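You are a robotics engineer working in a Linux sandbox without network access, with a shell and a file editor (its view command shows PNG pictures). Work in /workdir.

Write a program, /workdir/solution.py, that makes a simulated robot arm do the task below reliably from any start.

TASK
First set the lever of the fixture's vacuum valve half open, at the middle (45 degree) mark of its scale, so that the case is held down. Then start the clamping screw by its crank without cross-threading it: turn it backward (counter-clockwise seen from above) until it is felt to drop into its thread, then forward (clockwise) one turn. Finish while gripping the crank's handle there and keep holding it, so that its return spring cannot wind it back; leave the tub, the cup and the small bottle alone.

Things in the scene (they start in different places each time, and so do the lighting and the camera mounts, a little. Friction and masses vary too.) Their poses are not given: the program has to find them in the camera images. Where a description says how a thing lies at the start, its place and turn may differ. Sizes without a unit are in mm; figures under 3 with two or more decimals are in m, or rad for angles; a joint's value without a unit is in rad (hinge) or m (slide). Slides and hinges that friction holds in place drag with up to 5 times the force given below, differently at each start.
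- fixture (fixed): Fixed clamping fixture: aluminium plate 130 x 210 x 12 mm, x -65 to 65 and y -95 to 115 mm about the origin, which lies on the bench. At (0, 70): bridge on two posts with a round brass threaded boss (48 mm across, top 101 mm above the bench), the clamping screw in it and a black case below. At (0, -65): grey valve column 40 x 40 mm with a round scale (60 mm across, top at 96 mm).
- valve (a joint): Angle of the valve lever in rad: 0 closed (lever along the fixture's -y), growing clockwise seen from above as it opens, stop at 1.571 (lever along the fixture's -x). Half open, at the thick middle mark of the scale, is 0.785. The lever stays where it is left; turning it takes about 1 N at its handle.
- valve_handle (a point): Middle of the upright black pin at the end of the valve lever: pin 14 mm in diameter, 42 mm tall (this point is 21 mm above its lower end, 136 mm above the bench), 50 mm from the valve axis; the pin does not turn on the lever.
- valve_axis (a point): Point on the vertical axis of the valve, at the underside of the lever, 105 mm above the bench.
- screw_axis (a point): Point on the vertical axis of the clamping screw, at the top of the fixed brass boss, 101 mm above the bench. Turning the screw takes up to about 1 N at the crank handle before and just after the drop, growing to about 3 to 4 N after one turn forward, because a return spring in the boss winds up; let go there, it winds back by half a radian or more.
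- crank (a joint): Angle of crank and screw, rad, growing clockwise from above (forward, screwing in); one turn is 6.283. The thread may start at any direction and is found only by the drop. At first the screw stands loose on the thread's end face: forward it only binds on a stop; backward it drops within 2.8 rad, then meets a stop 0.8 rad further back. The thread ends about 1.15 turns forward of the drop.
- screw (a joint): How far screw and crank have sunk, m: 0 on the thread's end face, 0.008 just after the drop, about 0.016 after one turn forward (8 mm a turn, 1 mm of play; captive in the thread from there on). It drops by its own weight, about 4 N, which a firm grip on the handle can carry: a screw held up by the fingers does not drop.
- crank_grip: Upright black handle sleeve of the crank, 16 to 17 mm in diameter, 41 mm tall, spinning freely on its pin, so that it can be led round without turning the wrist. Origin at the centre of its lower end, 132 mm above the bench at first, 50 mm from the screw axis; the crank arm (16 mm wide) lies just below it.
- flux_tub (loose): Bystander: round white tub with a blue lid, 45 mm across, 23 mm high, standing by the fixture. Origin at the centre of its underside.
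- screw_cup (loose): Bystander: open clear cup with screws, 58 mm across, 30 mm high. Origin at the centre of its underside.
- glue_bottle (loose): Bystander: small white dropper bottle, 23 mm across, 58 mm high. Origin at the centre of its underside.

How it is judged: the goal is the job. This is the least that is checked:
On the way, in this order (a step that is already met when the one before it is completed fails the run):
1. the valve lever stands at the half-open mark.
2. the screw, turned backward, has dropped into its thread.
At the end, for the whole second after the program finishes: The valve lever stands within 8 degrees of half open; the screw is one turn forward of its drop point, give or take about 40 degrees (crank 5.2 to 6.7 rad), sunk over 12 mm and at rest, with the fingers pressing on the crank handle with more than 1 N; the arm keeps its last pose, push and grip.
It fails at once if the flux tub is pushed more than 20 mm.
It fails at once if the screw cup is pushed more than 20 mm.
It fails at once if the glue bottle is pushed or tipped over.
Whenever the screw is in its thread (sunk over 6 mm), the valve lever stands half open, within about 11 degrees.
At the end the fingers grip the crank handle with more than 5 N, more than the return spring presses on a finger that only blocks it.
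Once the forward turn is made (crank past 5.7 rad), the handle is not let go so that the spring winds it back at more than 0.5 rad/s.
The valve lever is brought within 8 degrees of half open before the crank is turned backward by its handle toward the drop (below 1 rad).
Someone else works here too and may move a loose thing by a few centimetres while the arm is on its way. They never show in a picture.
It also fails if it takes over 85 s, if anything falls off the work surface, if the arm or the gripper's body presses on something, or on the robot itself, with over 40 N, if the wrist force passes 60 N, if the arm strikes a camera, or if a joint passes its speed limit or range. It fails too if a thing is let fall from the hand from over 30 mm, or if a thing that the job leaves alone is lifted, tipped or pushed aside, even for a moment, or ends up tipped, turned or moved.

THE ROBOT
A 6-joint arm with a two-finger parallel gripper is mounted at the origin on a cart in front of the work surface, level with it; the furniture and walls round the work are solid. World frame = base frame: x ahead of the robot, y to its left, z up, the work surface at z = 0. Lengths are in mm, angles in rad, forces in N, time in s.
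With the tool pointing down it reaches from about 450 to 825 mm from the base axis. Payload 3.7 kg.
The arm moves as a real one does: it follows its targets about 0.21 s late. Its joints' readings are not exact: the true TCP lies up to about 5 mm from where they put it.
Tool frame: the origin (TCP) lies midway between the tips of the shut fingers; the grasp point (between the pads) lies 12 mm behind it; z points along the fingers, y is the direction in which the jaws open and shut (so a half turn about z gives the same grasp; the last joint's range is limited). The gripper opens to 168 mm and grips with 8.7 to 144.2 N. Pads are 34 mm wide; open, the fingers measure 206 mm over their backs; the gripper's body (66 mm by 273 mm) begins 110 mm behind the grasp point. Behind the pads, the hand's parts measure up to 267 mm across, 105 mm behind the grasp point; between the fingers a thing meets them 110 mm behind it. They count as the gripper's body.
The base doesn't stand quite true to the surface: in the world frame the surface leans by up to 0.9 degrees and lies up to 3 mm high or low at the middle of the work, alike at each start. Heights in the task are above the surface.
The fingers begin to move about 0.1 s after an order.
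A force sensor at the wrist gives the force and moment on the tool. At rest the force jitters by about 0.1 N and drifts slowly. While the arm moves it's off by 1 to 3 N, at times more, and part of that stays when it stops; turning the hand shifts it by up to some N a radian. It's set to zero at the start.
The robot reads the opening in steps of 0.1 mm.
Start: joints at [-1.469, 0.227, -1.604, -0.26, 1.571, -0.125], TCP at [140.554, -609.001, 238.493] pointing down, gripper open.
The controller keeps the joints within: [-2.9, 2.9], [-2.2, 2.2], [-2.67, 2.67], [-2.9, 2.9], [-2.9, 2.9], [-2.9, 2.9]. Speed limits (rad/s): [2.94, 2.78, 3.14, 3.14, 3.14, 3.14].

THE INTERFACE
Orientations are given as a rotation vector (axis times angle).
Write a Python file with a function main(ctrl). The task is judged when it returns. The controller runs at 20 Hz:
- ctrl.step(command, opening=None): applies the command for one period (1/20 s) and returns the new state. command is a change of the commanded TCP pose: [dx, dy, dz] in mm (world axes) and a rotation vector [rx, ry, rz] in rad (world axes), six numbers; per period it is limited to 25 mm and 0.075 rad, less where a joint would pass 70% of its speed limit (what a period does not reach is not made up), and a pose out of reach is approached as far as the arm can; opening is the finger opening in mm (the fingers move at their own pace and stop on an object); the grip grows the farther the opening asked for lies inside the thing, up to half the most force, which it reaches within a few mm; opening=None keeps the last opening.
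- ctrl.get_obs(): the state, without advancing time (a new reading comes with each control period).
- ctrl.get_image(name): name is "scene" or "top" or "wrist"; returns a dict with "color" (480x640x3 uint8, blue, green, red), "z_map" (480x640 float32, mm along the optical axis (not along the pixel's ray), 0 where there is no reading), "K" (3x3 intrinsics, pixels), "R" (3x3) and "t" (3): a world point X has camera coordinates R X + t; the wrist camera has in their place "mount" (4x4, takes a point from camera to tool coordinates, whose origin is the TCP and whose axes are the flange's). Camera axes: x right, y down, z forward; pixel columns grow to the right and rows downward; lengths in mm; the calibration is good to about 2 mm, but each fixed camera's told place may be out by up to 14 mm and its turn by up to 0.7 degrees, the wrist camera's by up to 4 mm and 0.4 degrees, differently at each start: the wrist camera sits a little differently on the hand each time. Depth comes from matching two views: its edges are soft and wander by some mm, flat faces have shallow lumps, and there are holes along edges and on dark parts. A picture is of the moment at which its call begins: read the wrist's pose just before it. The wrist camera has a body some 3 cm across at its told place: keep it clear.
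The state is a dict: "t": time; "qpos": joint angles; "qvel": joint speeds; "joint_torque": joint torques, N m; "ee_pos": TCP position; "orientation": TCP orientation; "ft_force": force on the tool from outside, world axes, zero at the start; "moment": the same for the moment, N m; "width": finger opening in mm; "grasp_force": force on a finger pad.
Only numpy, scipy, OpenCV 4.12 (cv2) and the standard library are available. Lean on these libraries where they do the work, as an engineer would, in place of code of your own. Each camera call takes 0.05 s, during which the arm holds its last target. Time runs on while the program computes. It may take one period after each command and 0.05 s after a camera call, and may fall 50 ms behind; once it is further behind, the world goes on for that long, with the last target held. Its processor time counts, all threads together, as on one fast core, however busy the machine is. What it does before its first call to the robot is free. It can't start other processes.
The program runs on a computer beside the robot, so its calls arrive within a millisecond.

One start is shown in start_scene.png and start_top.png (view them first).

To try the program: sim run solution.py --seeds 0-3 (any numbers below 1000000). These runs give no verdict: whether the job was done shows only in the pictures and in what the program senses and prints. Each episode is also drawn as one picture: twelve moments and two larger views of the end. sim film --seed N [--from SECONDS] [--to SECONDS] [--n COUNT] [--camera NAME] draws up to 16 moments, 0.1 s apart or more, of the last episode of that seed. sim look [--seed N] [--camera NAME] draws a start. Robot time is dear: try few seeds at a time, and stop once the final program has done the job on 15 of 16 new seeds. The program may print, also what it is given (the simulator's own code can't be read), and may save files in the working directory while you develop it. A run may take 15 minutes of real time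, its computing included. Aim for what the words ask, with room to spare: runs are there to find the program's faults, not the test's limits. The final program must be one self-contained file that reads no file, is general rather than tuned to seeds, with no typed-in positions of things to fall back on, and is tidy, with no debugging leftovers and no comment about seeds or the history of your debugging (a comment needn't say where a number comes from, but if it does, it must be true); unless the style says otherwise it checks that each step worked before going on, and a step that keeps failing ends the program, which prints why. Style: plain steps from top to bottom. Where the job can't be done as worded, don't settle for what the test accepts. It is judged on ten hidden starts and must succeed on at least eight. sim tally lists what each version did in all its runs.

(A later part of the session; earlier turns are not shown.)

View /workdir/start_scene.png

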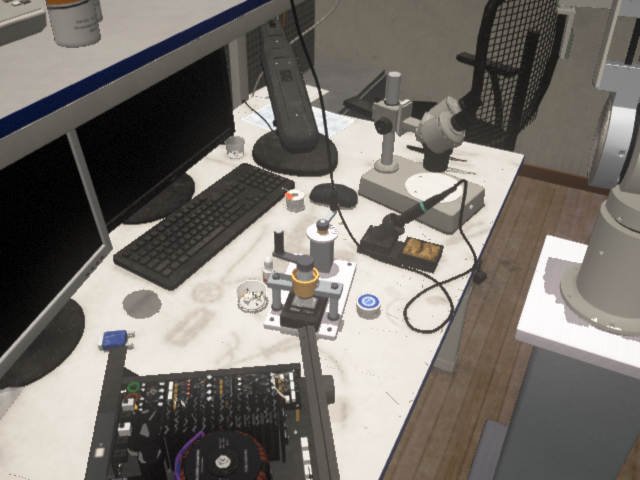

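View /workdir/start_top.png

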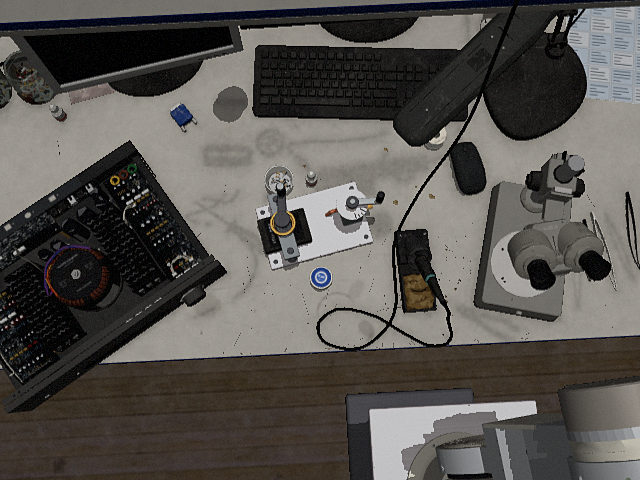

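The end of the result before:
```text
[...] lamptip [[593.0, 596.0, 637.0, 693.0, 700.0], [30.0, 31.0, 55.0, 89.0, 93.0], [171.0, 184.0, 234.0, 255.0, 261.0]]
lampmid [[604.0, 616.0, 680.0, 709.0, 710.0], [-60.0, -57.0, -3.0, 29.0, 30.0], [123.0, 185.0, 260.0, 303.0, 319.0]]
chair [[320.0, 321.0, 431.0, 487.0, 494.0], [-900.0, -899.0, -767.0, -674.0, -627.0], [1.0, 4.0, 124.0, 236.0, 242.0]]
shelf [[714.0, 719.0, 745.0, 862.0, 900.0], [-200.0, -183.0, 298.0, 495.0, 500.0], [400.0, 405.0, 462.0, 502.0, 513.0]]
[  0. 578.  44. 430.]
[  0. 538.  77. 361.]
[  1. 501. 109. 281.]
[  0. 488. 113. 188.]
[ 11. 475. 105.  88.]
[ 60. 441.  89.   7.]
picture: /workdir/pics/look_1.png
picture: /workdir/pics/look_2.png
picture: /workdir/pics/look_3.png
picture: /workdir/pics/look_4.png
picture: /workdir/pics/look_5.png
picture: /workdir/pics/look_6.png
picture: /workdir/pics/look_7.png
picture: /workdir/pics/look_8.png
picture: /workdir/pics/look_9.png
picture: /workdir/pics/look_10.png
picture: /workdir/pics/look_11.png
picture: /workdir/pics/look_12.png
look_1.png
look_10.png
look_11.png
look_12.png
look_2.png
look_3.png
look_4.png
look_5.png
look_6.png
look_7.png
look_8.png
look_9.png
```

```bash
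cd /workdir; python3 -c "
import cv2,numpy as np,pickle
I=[cv2.imread(f'pics/look_{i}.png') for i in range(1,13)];print(I[0].shape)
I=[cv2.resize(i[60:330,190:500],None,fx=1.4,fy=1.4) for i in I]
cv2.imwrite('a.png',np.vstack([np.hstack(I[k:k+4]) for k in (0,4,8)]))
d=pickle.load(open('d/cap_262216.pkl','rb'))
z=d['scene']['z_map'];h=cv2.applyColorMap(np.clip((z-600)/4,0,255).astype(np.uint8),cv2.COLORMAP_TURBO)
cv2.imwrite('b.png',np.hstack([cv2.resize(a[:360,200:500],None,fx=3,fy=3,interpolation=cv2.INTER_CUBIC) for a in (d['scene']['color'],h)]))
"
```

View /workdir/a.png

View /workdir/b.png

```text
(480, 640, 3)
```

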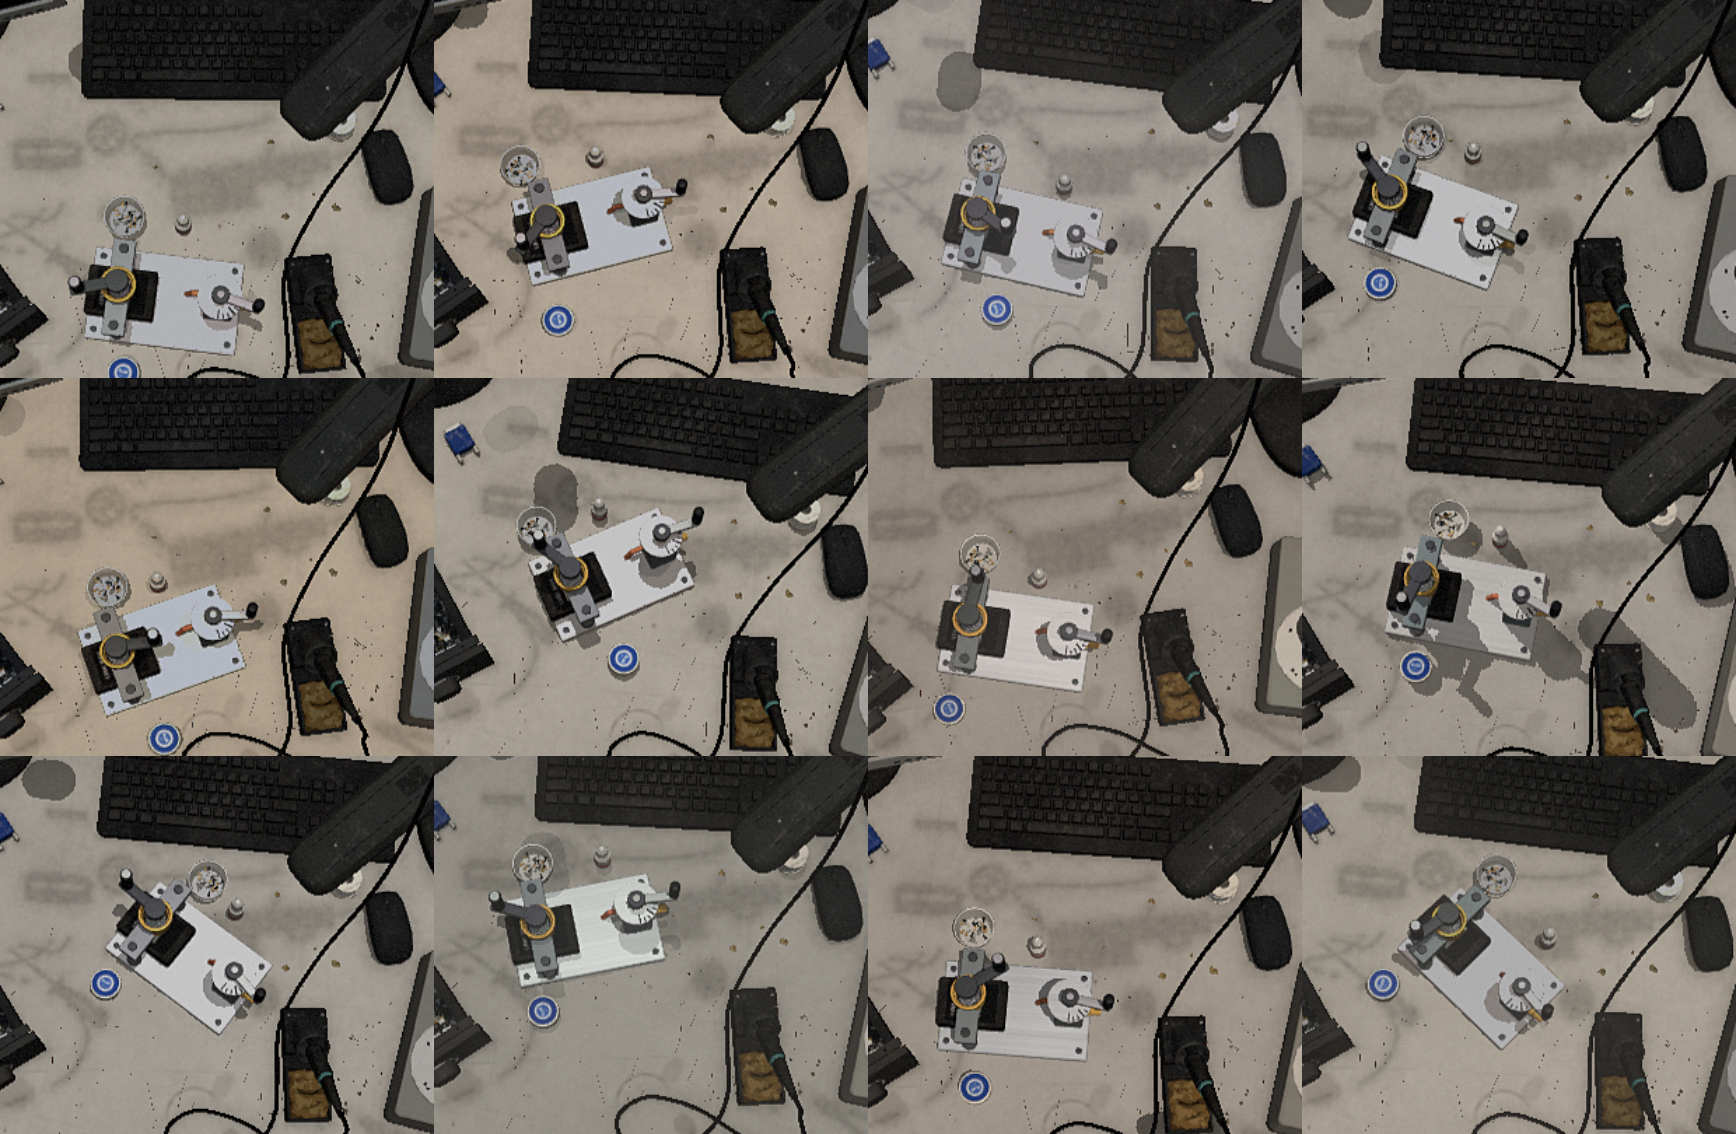

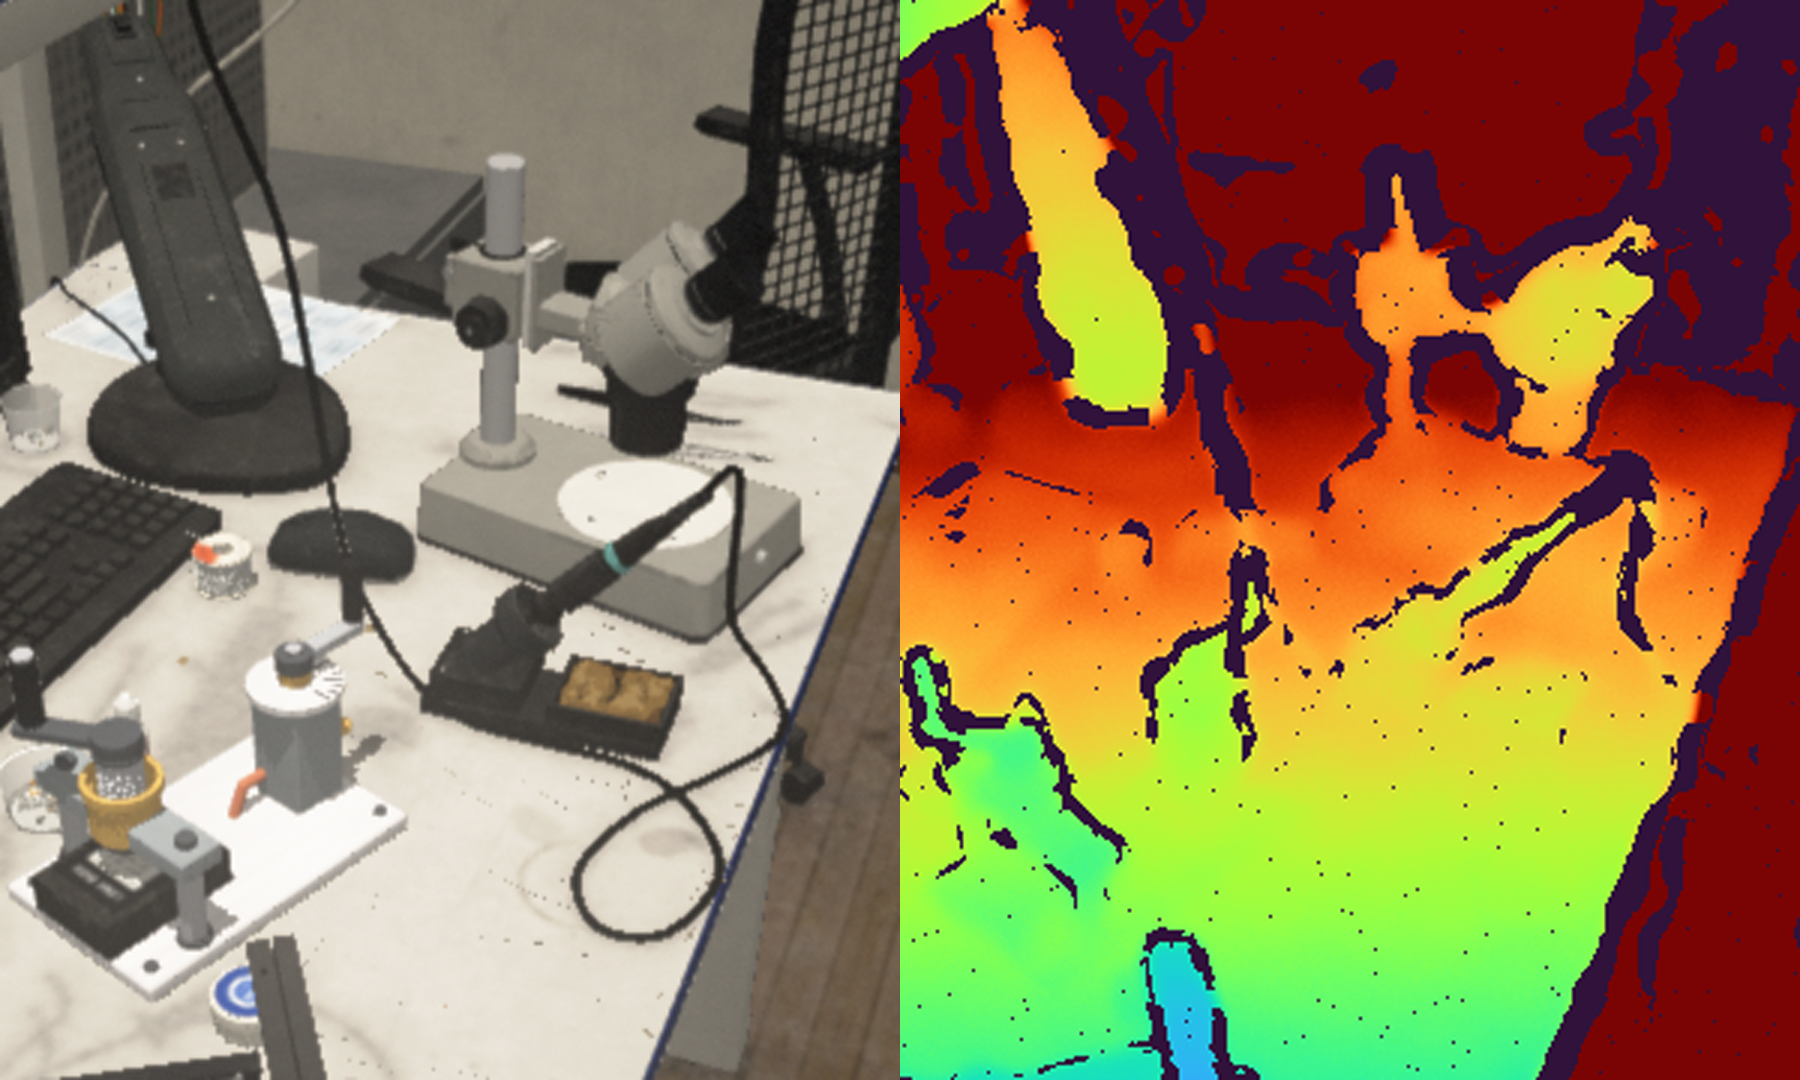

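```bash
cd /workdir; cat > v3.py <<'E'
import numpy as np,cv2,pickle
d=pickle.load(open('d/cap_262216.pkl','rb'))
def ray(n,u,v):
    im=d[n];return -im['R'].T@im['t'],im['R'].T@np.linalg.solve(im['K'],[u,v,1])
def pr(n,X):
    im=d[n];p=im['K']@(im['R']@X+im['t']);return p[:2]/p[2]
T=cv2.resize(d['top']['color'],None,fx=3,fy=3)
for s in [(266,2),(275,30),(290,65),(299,100),(306,140),(315,180),(328,210),(340,230)]:
    o,a=ray('scene',*s)
    for z in range(0,520,10):
        X=o+a*(z-o[2])/a[2];p=(pr('top',X)*3).astype(int)
        cv2.circle(T,tuple(p.tolist()),1,(0,0,255),-1)
        if z%50==0:cv2.putText(T,str(z),tuple(p.tolist()),0,.4,(255,0,0))
cv2.imwrite('a.png',T[:900,900:1800])
P=np.array([(515,8),(497,50),(480,100),(455,145),(425,182),(402,215),(396,240)],float)
P=np.vstack([np.linspace(a,b,30) for a,b in zip(P,P[1:])])
for s in [(266,2),(275,30),(290,65),(299,100),(306,140),(315,180),(328,210),(340,230)]:
    o,a=ray('scene',*s);best=[]
    for t in P:
        p,b=ray('top',*t);k=np.linalg.lstsq(np.c_[a,-b],p-o,rcond=None)[0];best.append((np.linalg.norm(o+a*k[0]-p-b*k[1]),*(o+a*k[0])))
    print(np.round(min(best)))
E
python3 v3.py
```

View /workdir/a.png

```text
[  0. 648.   6. 417.]
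[  0. 630.  13. 371.]
[  0. 593.  34. 319.]
[  0. 565.  62. 268.]
[  0. 544.  82. 201.]
[  0. 519. 101. 131.]
[  0. 492. 105.  72.]
[ 28. 471.  95.  23.]
```

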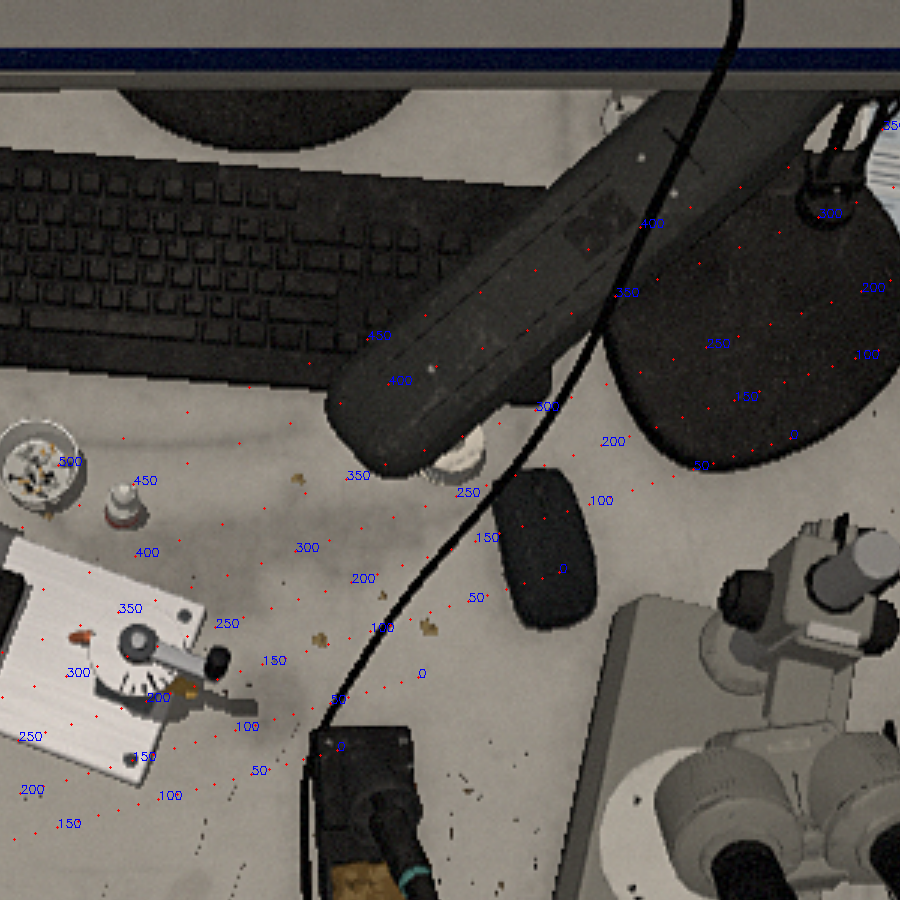

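```bash
cd /workdir; cat > base.py <<'E'
import cv2
import numpy as np
from scipy.spatial.transform import Rotation
from scipy import ndimage, optimize
DT=0.05
def unit(a): return np.array([np.cos(a),np.sin(a)])
def wrap(a): return (a+np.pi)%(2*np.pi)-np.pi
def bearing(v): return np.arctan2(v[1],v[0])
def cloud(im):
    z=im['z_map'];K=im['K'];v,u=np.nonzero(z>0);z=z[v,u]
    P=np.c_[(u-K[0,2])/K[0,0]*z,(v-K[1,2])/K[1,1]*z,z]
    return (P-im['t'])@im['R']
def coarse(im):
    P=cloud(im); r=np.hypot(P[:,0],P[:,1]); P=P[(r>300)&(r<900)&(P[:,0]>200)&(P[:,2]>-50)]
    B=P[::20]; pl=np.zeros(3)
    for tol in (35,15,8,5):
        A=np.c_[B[:,:2],np.ones(len(B))];m=abs(A@pl-B[:,2])<tol
        pl=np.linalg.lstsq(A[m],B[m,2],rcond=None)[0]
    P[:,2]-=P[:,:2]@pl[:2]+pl[2]
    c=4.;lo=P[:,:2].min(0);ij=np.round((P[:,:2]-lo)/c).astype(int)
    H=np.full(ij.max(0)+1,-99.,np.float32);np.maximum.at(H,tuple(ij.T),P[:,2].astype(np.float32))
    M=np.where(H==-99,0,np.where((H>60)&(H<180),1,-1)).astype(np.float32)
    gx,gy=np.mgrid[-40:41,-40:41]*c;best=[]
    M=np.pad(M,40)
    for a in np.radians(np.arange(-180,180,6)):
        x=gx*np.cos(a)+gy*np.sin(a);y=-gx*np.sin(a)+gy*np.cos(a)
        hi=(np.hypot(x,y+65)<30)|(np.hypot(x,y-70)<24)|((abs(x)<60)&(abs(y-70)<14))
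        low=(abs(x)<85)&(abs(y)<130)&~hi
        T=(hi/hi.sum()-low/low.sum()).astype(np.float32)/2
        _,s,_,(j,i)=cv2.minMaxLoc(cv2.matchTemplate(M,T,cv2.TM_CCORR));best.append((s,a,i,j))
    s,a,i,j=max(best)
    print('coarse',round(s,2),round(max(b[0] for b in best if abs(wrap(b[1]-a))>.6),2),lo+c*np.array([i,j]),np.degrees(a),pl)
    return lo+c*np.array([i,j]),a,P
def down(yaw): return Rotation.from_euler('xz',[np.pi,yaw])
class Arm:
    def __init__(s,ctrl):
        s.c=ctrl;s.o=ctrl.get_obs();s.p=s.o['ee_pos'].copy();s.r=Rotation.from_rotvec(s.o['orientation']);s.yaw=bearing(s.r.apply([1,0,0]))
    def step(s,p,yaw,opening=None):
        r=down(yaw);s.o=s.c.step(np.r_[p-s.p,(r*s.r.inv()).as_rotvec()],opening);s.p=np.array(p,float);s.r=r;s.yaw=yaw
    def wait(s,t,opening=None):
        for _ in range(round(t/DT)): s.step(s.p,s.yaw,opening)
    def move(s,p,yaw,v=250,opening=None,arc=False):
        p0=s.p;y0=s.yaw;p=np.array(p,float)
        n=int(max(np.linalg.norm(p-p0)/v,abs(yaw-y0)/.8,.4)/DT)+1
        for k in range(1,n+1):
            f=(1-np.cos(np.pi*k/n))/2;q=p0+f*(p-p0)
            if arc:q[:2]=((1-f)*np.hypot(*p0[:2])+f*np.hypot(*p[:2]))*unit((1-f)*bearing(p0)+f*bearing(p))
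            s.step(q,y0+f*(yaw-y0),opening)
E
cat base.py > cap2.py; cat >> cap2.py <<'E'
import pickle
def main(ctrl):
    top=ctrl.get_image('top');c,a,P=coarse(top);A=Arm(ctrl);V=[]
    def snap():
        A.wait(.7);o=ctrl.get_obs();im=ctrl.get_image('wrist');im['o']=o;V.append(im);print(o['t'],A.p.round(1),o['ee_pos'].round(1),o['qpos'].round(2),o['ft_force'].round(1),o['width'])
    A.move(np.r_[A.p[:2]*480/np.hypot(*A.p[:2]),370],A.yaw)
    A.move(np.r_[480*unit(bearing(c)),370],a,arc=True,v=220)
    A.move(np.r_[c-50*unit(a),215],a);snap()
    A.move(np.r_[c-110*unit(a),215],a);snap()
    A.move(np.r_[c-50*unit(a),215],a,opening=0);A.wait(1.5);snap()
    A.wait(1,40);snap()
    s=c+70*unit(a+np.pi/2);v=c-65*unit(a+np.pi/2)
    A.move(np.r_[s-70*unit(a),200],a,opening=60);snap()
    A.move(np.r_[v-70*unit(a),200],a);snap()
    A.move(np.r_[v-70*unit(1.7),200],1.7);snap()
    pickle.dump(dict(top=top,V=V,c=c,a=a),open('/workdir/d/w_%d.pkl'%int(abs(top['t'][0])*1000),'wb'))
E
python3 -c "
from base import *
import pickle,glob,time
for f in sorted(glob.glob('d/cap*')):
    t=time.time();coarse(pickle.load(open(f,'rb'))['top']);print(time.time()-t)
"; sed -i 's/^P=np.array(\[(515.*/P=np.array([(546,0),(527,50),(500,110),(467,163),(430,207),(408,242)],float)/' v3.py; python3 v3.py
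```

```text
coarse 0.86 0.58 [536.02483585 194.53429579] -18.0 [1.63625549e-03 4.12155557e-03 5.28392608e+00]
0.2213139533996582
coarse 0.83 0.58 [508.03359569 237.09255385] -6.000000000000001 [ 3.31271516e-03  1.87651886e-02 -1.48941404e+01]
0.16683602333068848
coarse 0.87 0.61 [484.7391617  242.12371372] -6.000000000000001 [-4.20731450e-04  1.50000651e-02  7.38704261e+00]
0.1695713996887207
coarse 0.85 0.58 [560.13896394 264.00805428] -18.0 [ 5.08127824e-03  1.20111490e-02 -7.25527210e+00]
0.18092656135559082
[  0. 676. -47. 399.]
[  1. 657. -40. 350.]
[  1. 620. -21. 294.]
[  0. 596.  -6. 233.]
[  1. 575.  14. 160.]
[  1. 543.  46.  93.]
[  0. 506.  70.  45.]
[ 18. 479.  72.   4.]
```

```bash
cd /workdir; sed -i 's/v-70\*unit(1.7),200\],1.7/v-25*unit(2.0),215],2.0/' cap2.py; sim run cap2.py --seeds 1-2; python3 -c "
import pickle,glob,cv2,numpy as np
for n,f in zip('ab',sorted(glob.glob('d/w_*'))):
    V=pickle.load(open(f,'rb'))['V'];I=[v['color'] for v in V]
    for k in (0,2):I.append(cv2.applyColorMap(np.clip((V[k]['z_map']-200),0,255).astype(np.uint8),cv2.COLORMAP_TURBO))
    cv2.imwrite(n+'.png',np.vstack([np.hstack(I[k:k+3]) for k in (0,3,6)]))
"
```

View /workdir/a.png

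```text
seed 1: ran (18.56 s, 0.06 s of it while the program computed)
  peaks (forces smoothed over 0.04 s; joint_speed as a share of its limit): {'wrist_N': 3.36, 'joint_speed': 0.41}
  printed:
    coarse 0.85 0.58 [508.03121994 236.07825528] -6.000000000000001 [ 3.35427567e-03  2.02168998e-02 -1.49314351e+01]
    5.6583 [458.3 241.3 215. ] [458.6 240.7 216.5] [ 0.33 -0.07 -2.   -0.36  1.57  0.44] [0.2 1.  0. ] 168.046
    6.8583 [398.6 247.6 215. ] [398.9 246.9 215.6] [ 0.39 -0.23 -2.13 -0.33  1.57  0.49] [0.5 1.3 0. ] 168.046
    9.5583 [458.3 241.3 215. ] [458.4 240.8 215.9] [ 0.33 -0.07 -2.   -0.36  1.57  0.44] [0.4 1.  0.2] 0.438
    11.3083 [458.3 241.3 215. ] [458.4 240.8 215.9] [ 0.33 -0.07 -2.   -0.36  1.57  0.44] [0.3 1.  0.2] 40.004
    12.5083 [445.7 313.  200. ] [446.1 312.2 201.2] [ 0.47  0.03 -1.95 -0.41  1.57  0.57] [0.2 1.1 0.4] 60.006
    13.8083 [431.6 178.8 200. ] [431.6 178.8 200.7] [ 0.23 -0.22 -2.17 -0.39  1.57  0.33] [ 0.6  0.9 -0.1] 60.006
    17.2083 [511.6 148.7 215. ] [511.7 148.2 215.9] [ 0.13 -0.02 -1.95 -0.36  1.57 -1.87] [-1.3  1.4  0. ] 60.006
seed 2: ran (18.7 s)
  peaks (forces smoothed over 0.04 s; joint_speed as a share of its limit): {'wrist_N': 3.27, 'joint_speed': 0.41}
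  printed:
    coarse 0.86 0.59 [488.34993615 242.05657949] -12.000000000000002 [1.37329941e-04 1.54887646e-02 7.30114537e+00]
    5.65 [439.4 252.5 215. ] [439.7 251.8 216.5] [ 0.37 -0.11 -2.03 -0.36  1.57  0.58] [-0.1  0.4 -0.1] 168.046
    6.85 [380.8 264.9 215. ] [381.  264.2 215.7] [ 0.44 -0.25 -2.15 -0.33  1.57  0.65] [0.2 0.2 0.2] 168.046
    9.55 [439.4 252.5 215. ] [439.5 252.  215.9] [ 0.37 -0.11 -2.03 -0.36  1.57  0.58] [-0.1  0.3  0. ] 0.438
    11.3 [439.4 252.5 215. ] [439.5 252.  215.9] [ 0.37 -0.11 -2.03 -0.36  1.57  0.58] [-0.1  0.3 -0. ] 40.004
    12.5 [434.4 325.1 200. ] [434.7 324.3 201.3] [ 0.5   0.02 -1.96 -0.41  1.57  0.71] [ 0.1 -0.1 -0.2] 60.006
    13.8 [406.4 193.  200. ] [406.3 193.1 200.6] [ 0.27 -0.28 -2.22 -0.37  1.57  0.48] [0.  0.2 0. ] 60.006
    17.35 [485.2 155.7 215. ] [485.3 155.3 215.9] [ 0.15 -0.1  -2.02 -0.35  1.57 -1.85] [-0.6  0.2 -0.1] 60.006
seed 1 drawn, picture: /workdir/pics/film_6_1.png
seed 2 drawn, picture: /workdir/pics/film_6_2.png
2 run
```

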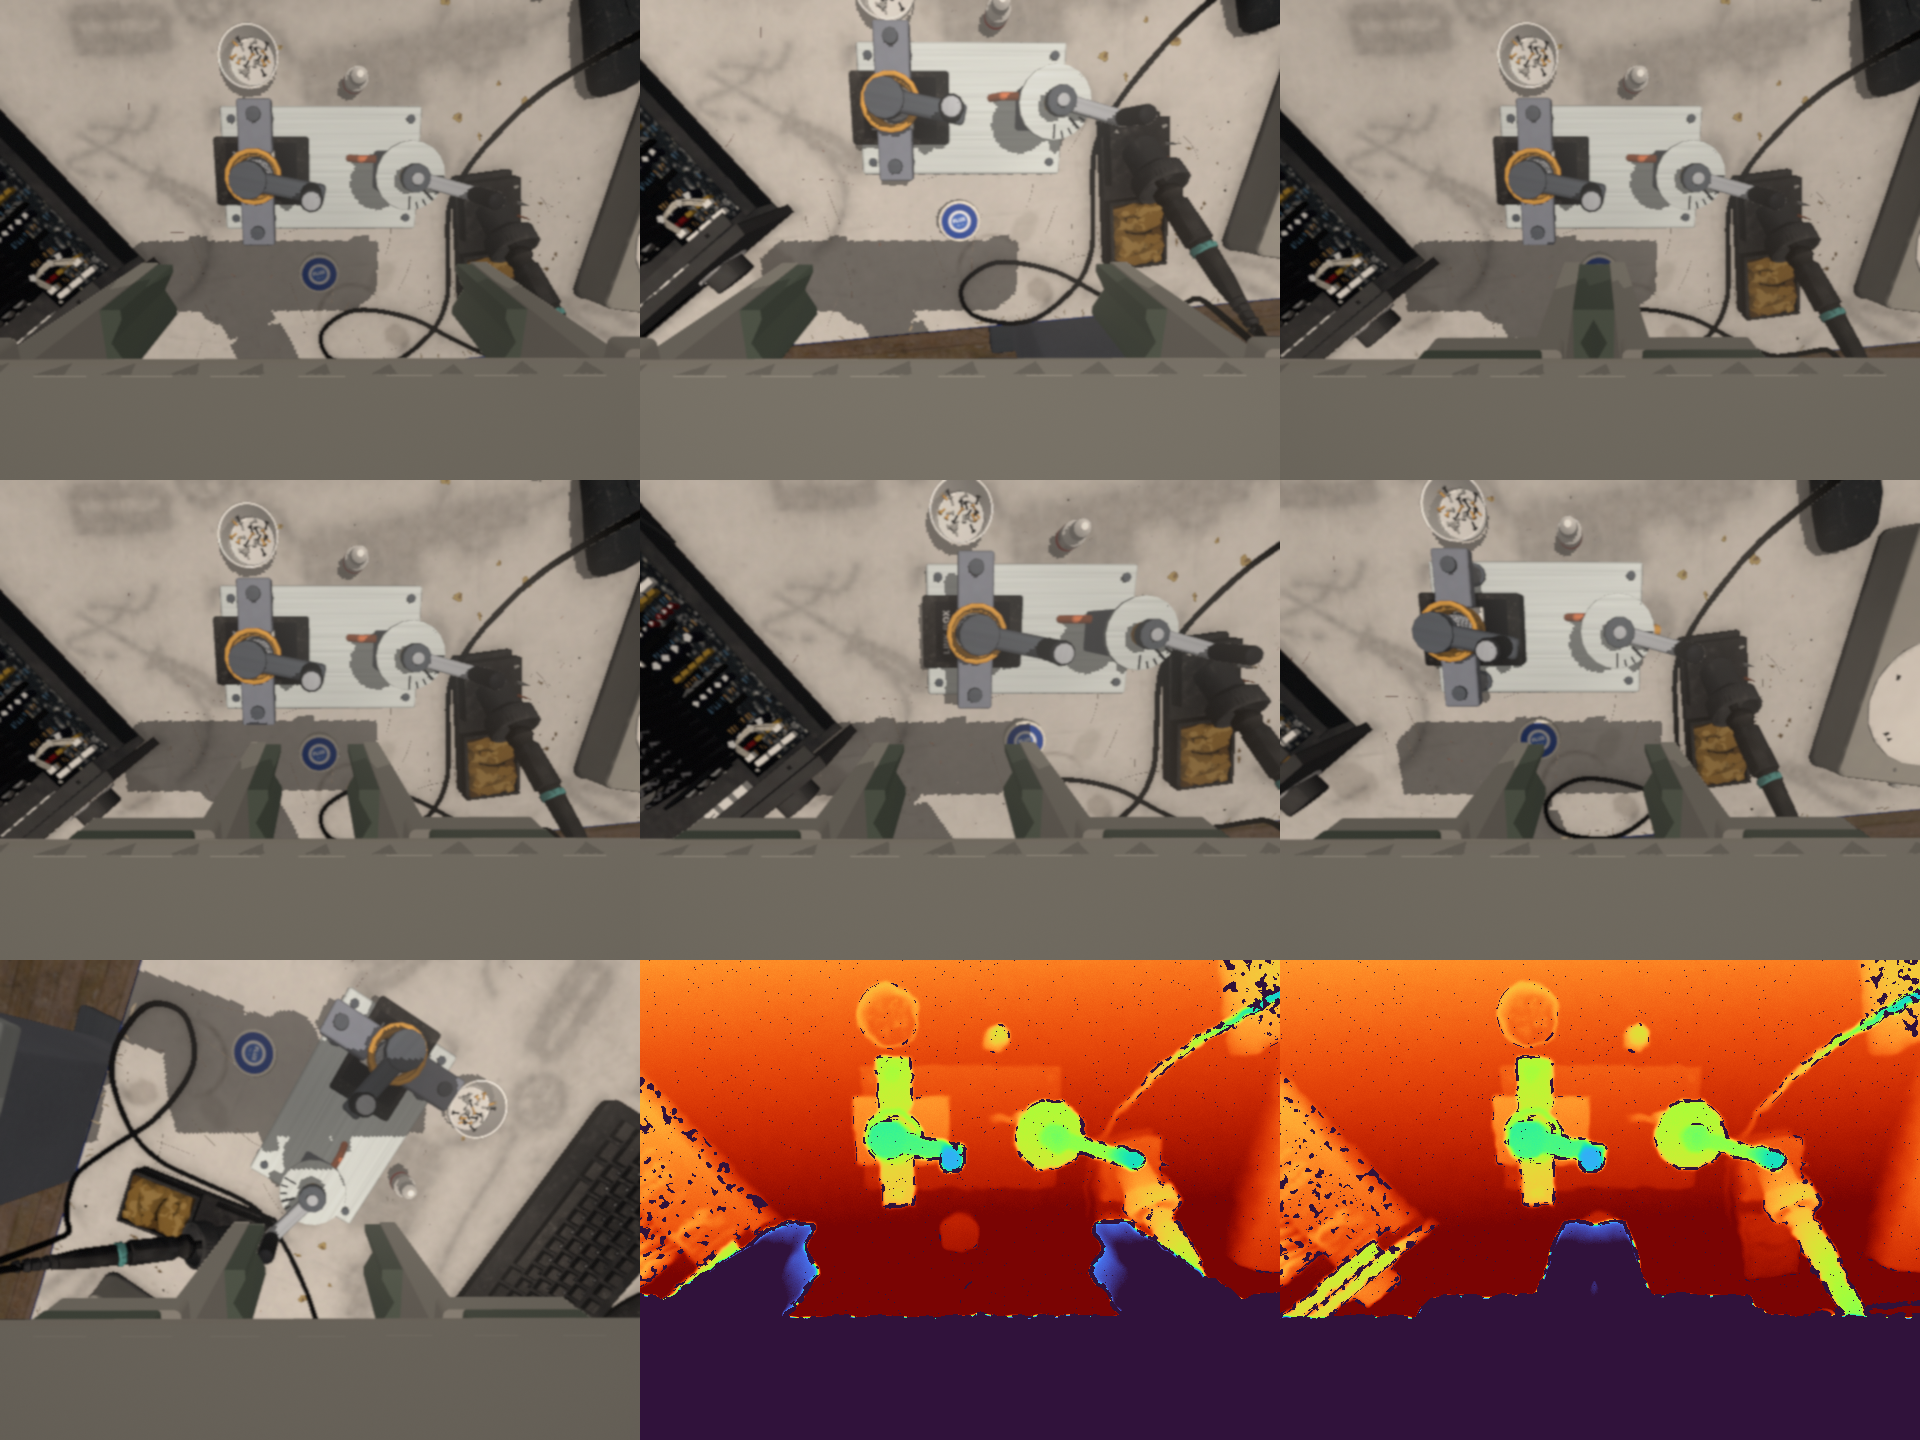

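```bash
cd /workdir; cat > v4.py <<'E'
from base import *
import pickle,glob
def fix(v):
    T=np.eye(4);T[:3,:3]=Rotation.from_rotvec(v['o']['orientation']).as_matrix();T[:3,3]=v['o']['ee_pos'];T=np.linalg.inv(T@v['mount']);v['R']=T[:3,:3];v['t']=T[:3,3];return v
def ortho(v,c,a,z,s=.25):
    gx,gy=np.mgrid[65:-65:-s,135:-135:-s]
    X=np.dstack([c[0]+gx*np.cos(a)-gy*np.sin(a),c[1]+gx*np.sin(a)+gy*np.cos(a),gx*0+z]);p=(X@v['R'].T+v['t'])@v['K'].T
    return cv2.remap(v['color'],(p[...,:2]/p[...,2:]).astype(np.float32),None,cv2.INTER_CUBIC)
if __name__=='__main__':
  rows=[];pl=[]
  for f in sorted(glob.glob('d/w_*')):
    d=pickle.load(open(f,'rb'));V=[fix(v) for v in d['V']];c,a=d['c'],d['a']
    rows.append(np.vstack([ortho(V[k],c,a,115) for k in (0,5,6)]))
    P=cloud(V[0]);y=(P[:,:2]-c)@unit(a+np.pi/2);x=(P[:,:2]-c)@unit(a);m=(abs(x)<40)&(abs(y)<134)&(P[:,2]<195)&(P[:,2]>-9)
    I=np.full((840,1080,3),255,np.uint8)
    for z in range(0,200,10):cv2.line(I,(0,800-4*z),(1080,800-4*z),(200,200,255));cv2.putText(I,str(z),(0,800-4*z),0,.4,(0,0,255))
    I[(800-4*P[m,2]).astype(int),((135-y[m])*4).astype(int)]=0;pl.append(I)
  cv2.imwrite('a.png',np.hstack(rows));cv2.imwrite('b.png',cv2.erode(np.hstack(pl),np.ones((2,2))))
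E
python3 v4.py
```

View /workdir/a.png

View /workdir/b.png

View /workdir/pics/film_6_1.png

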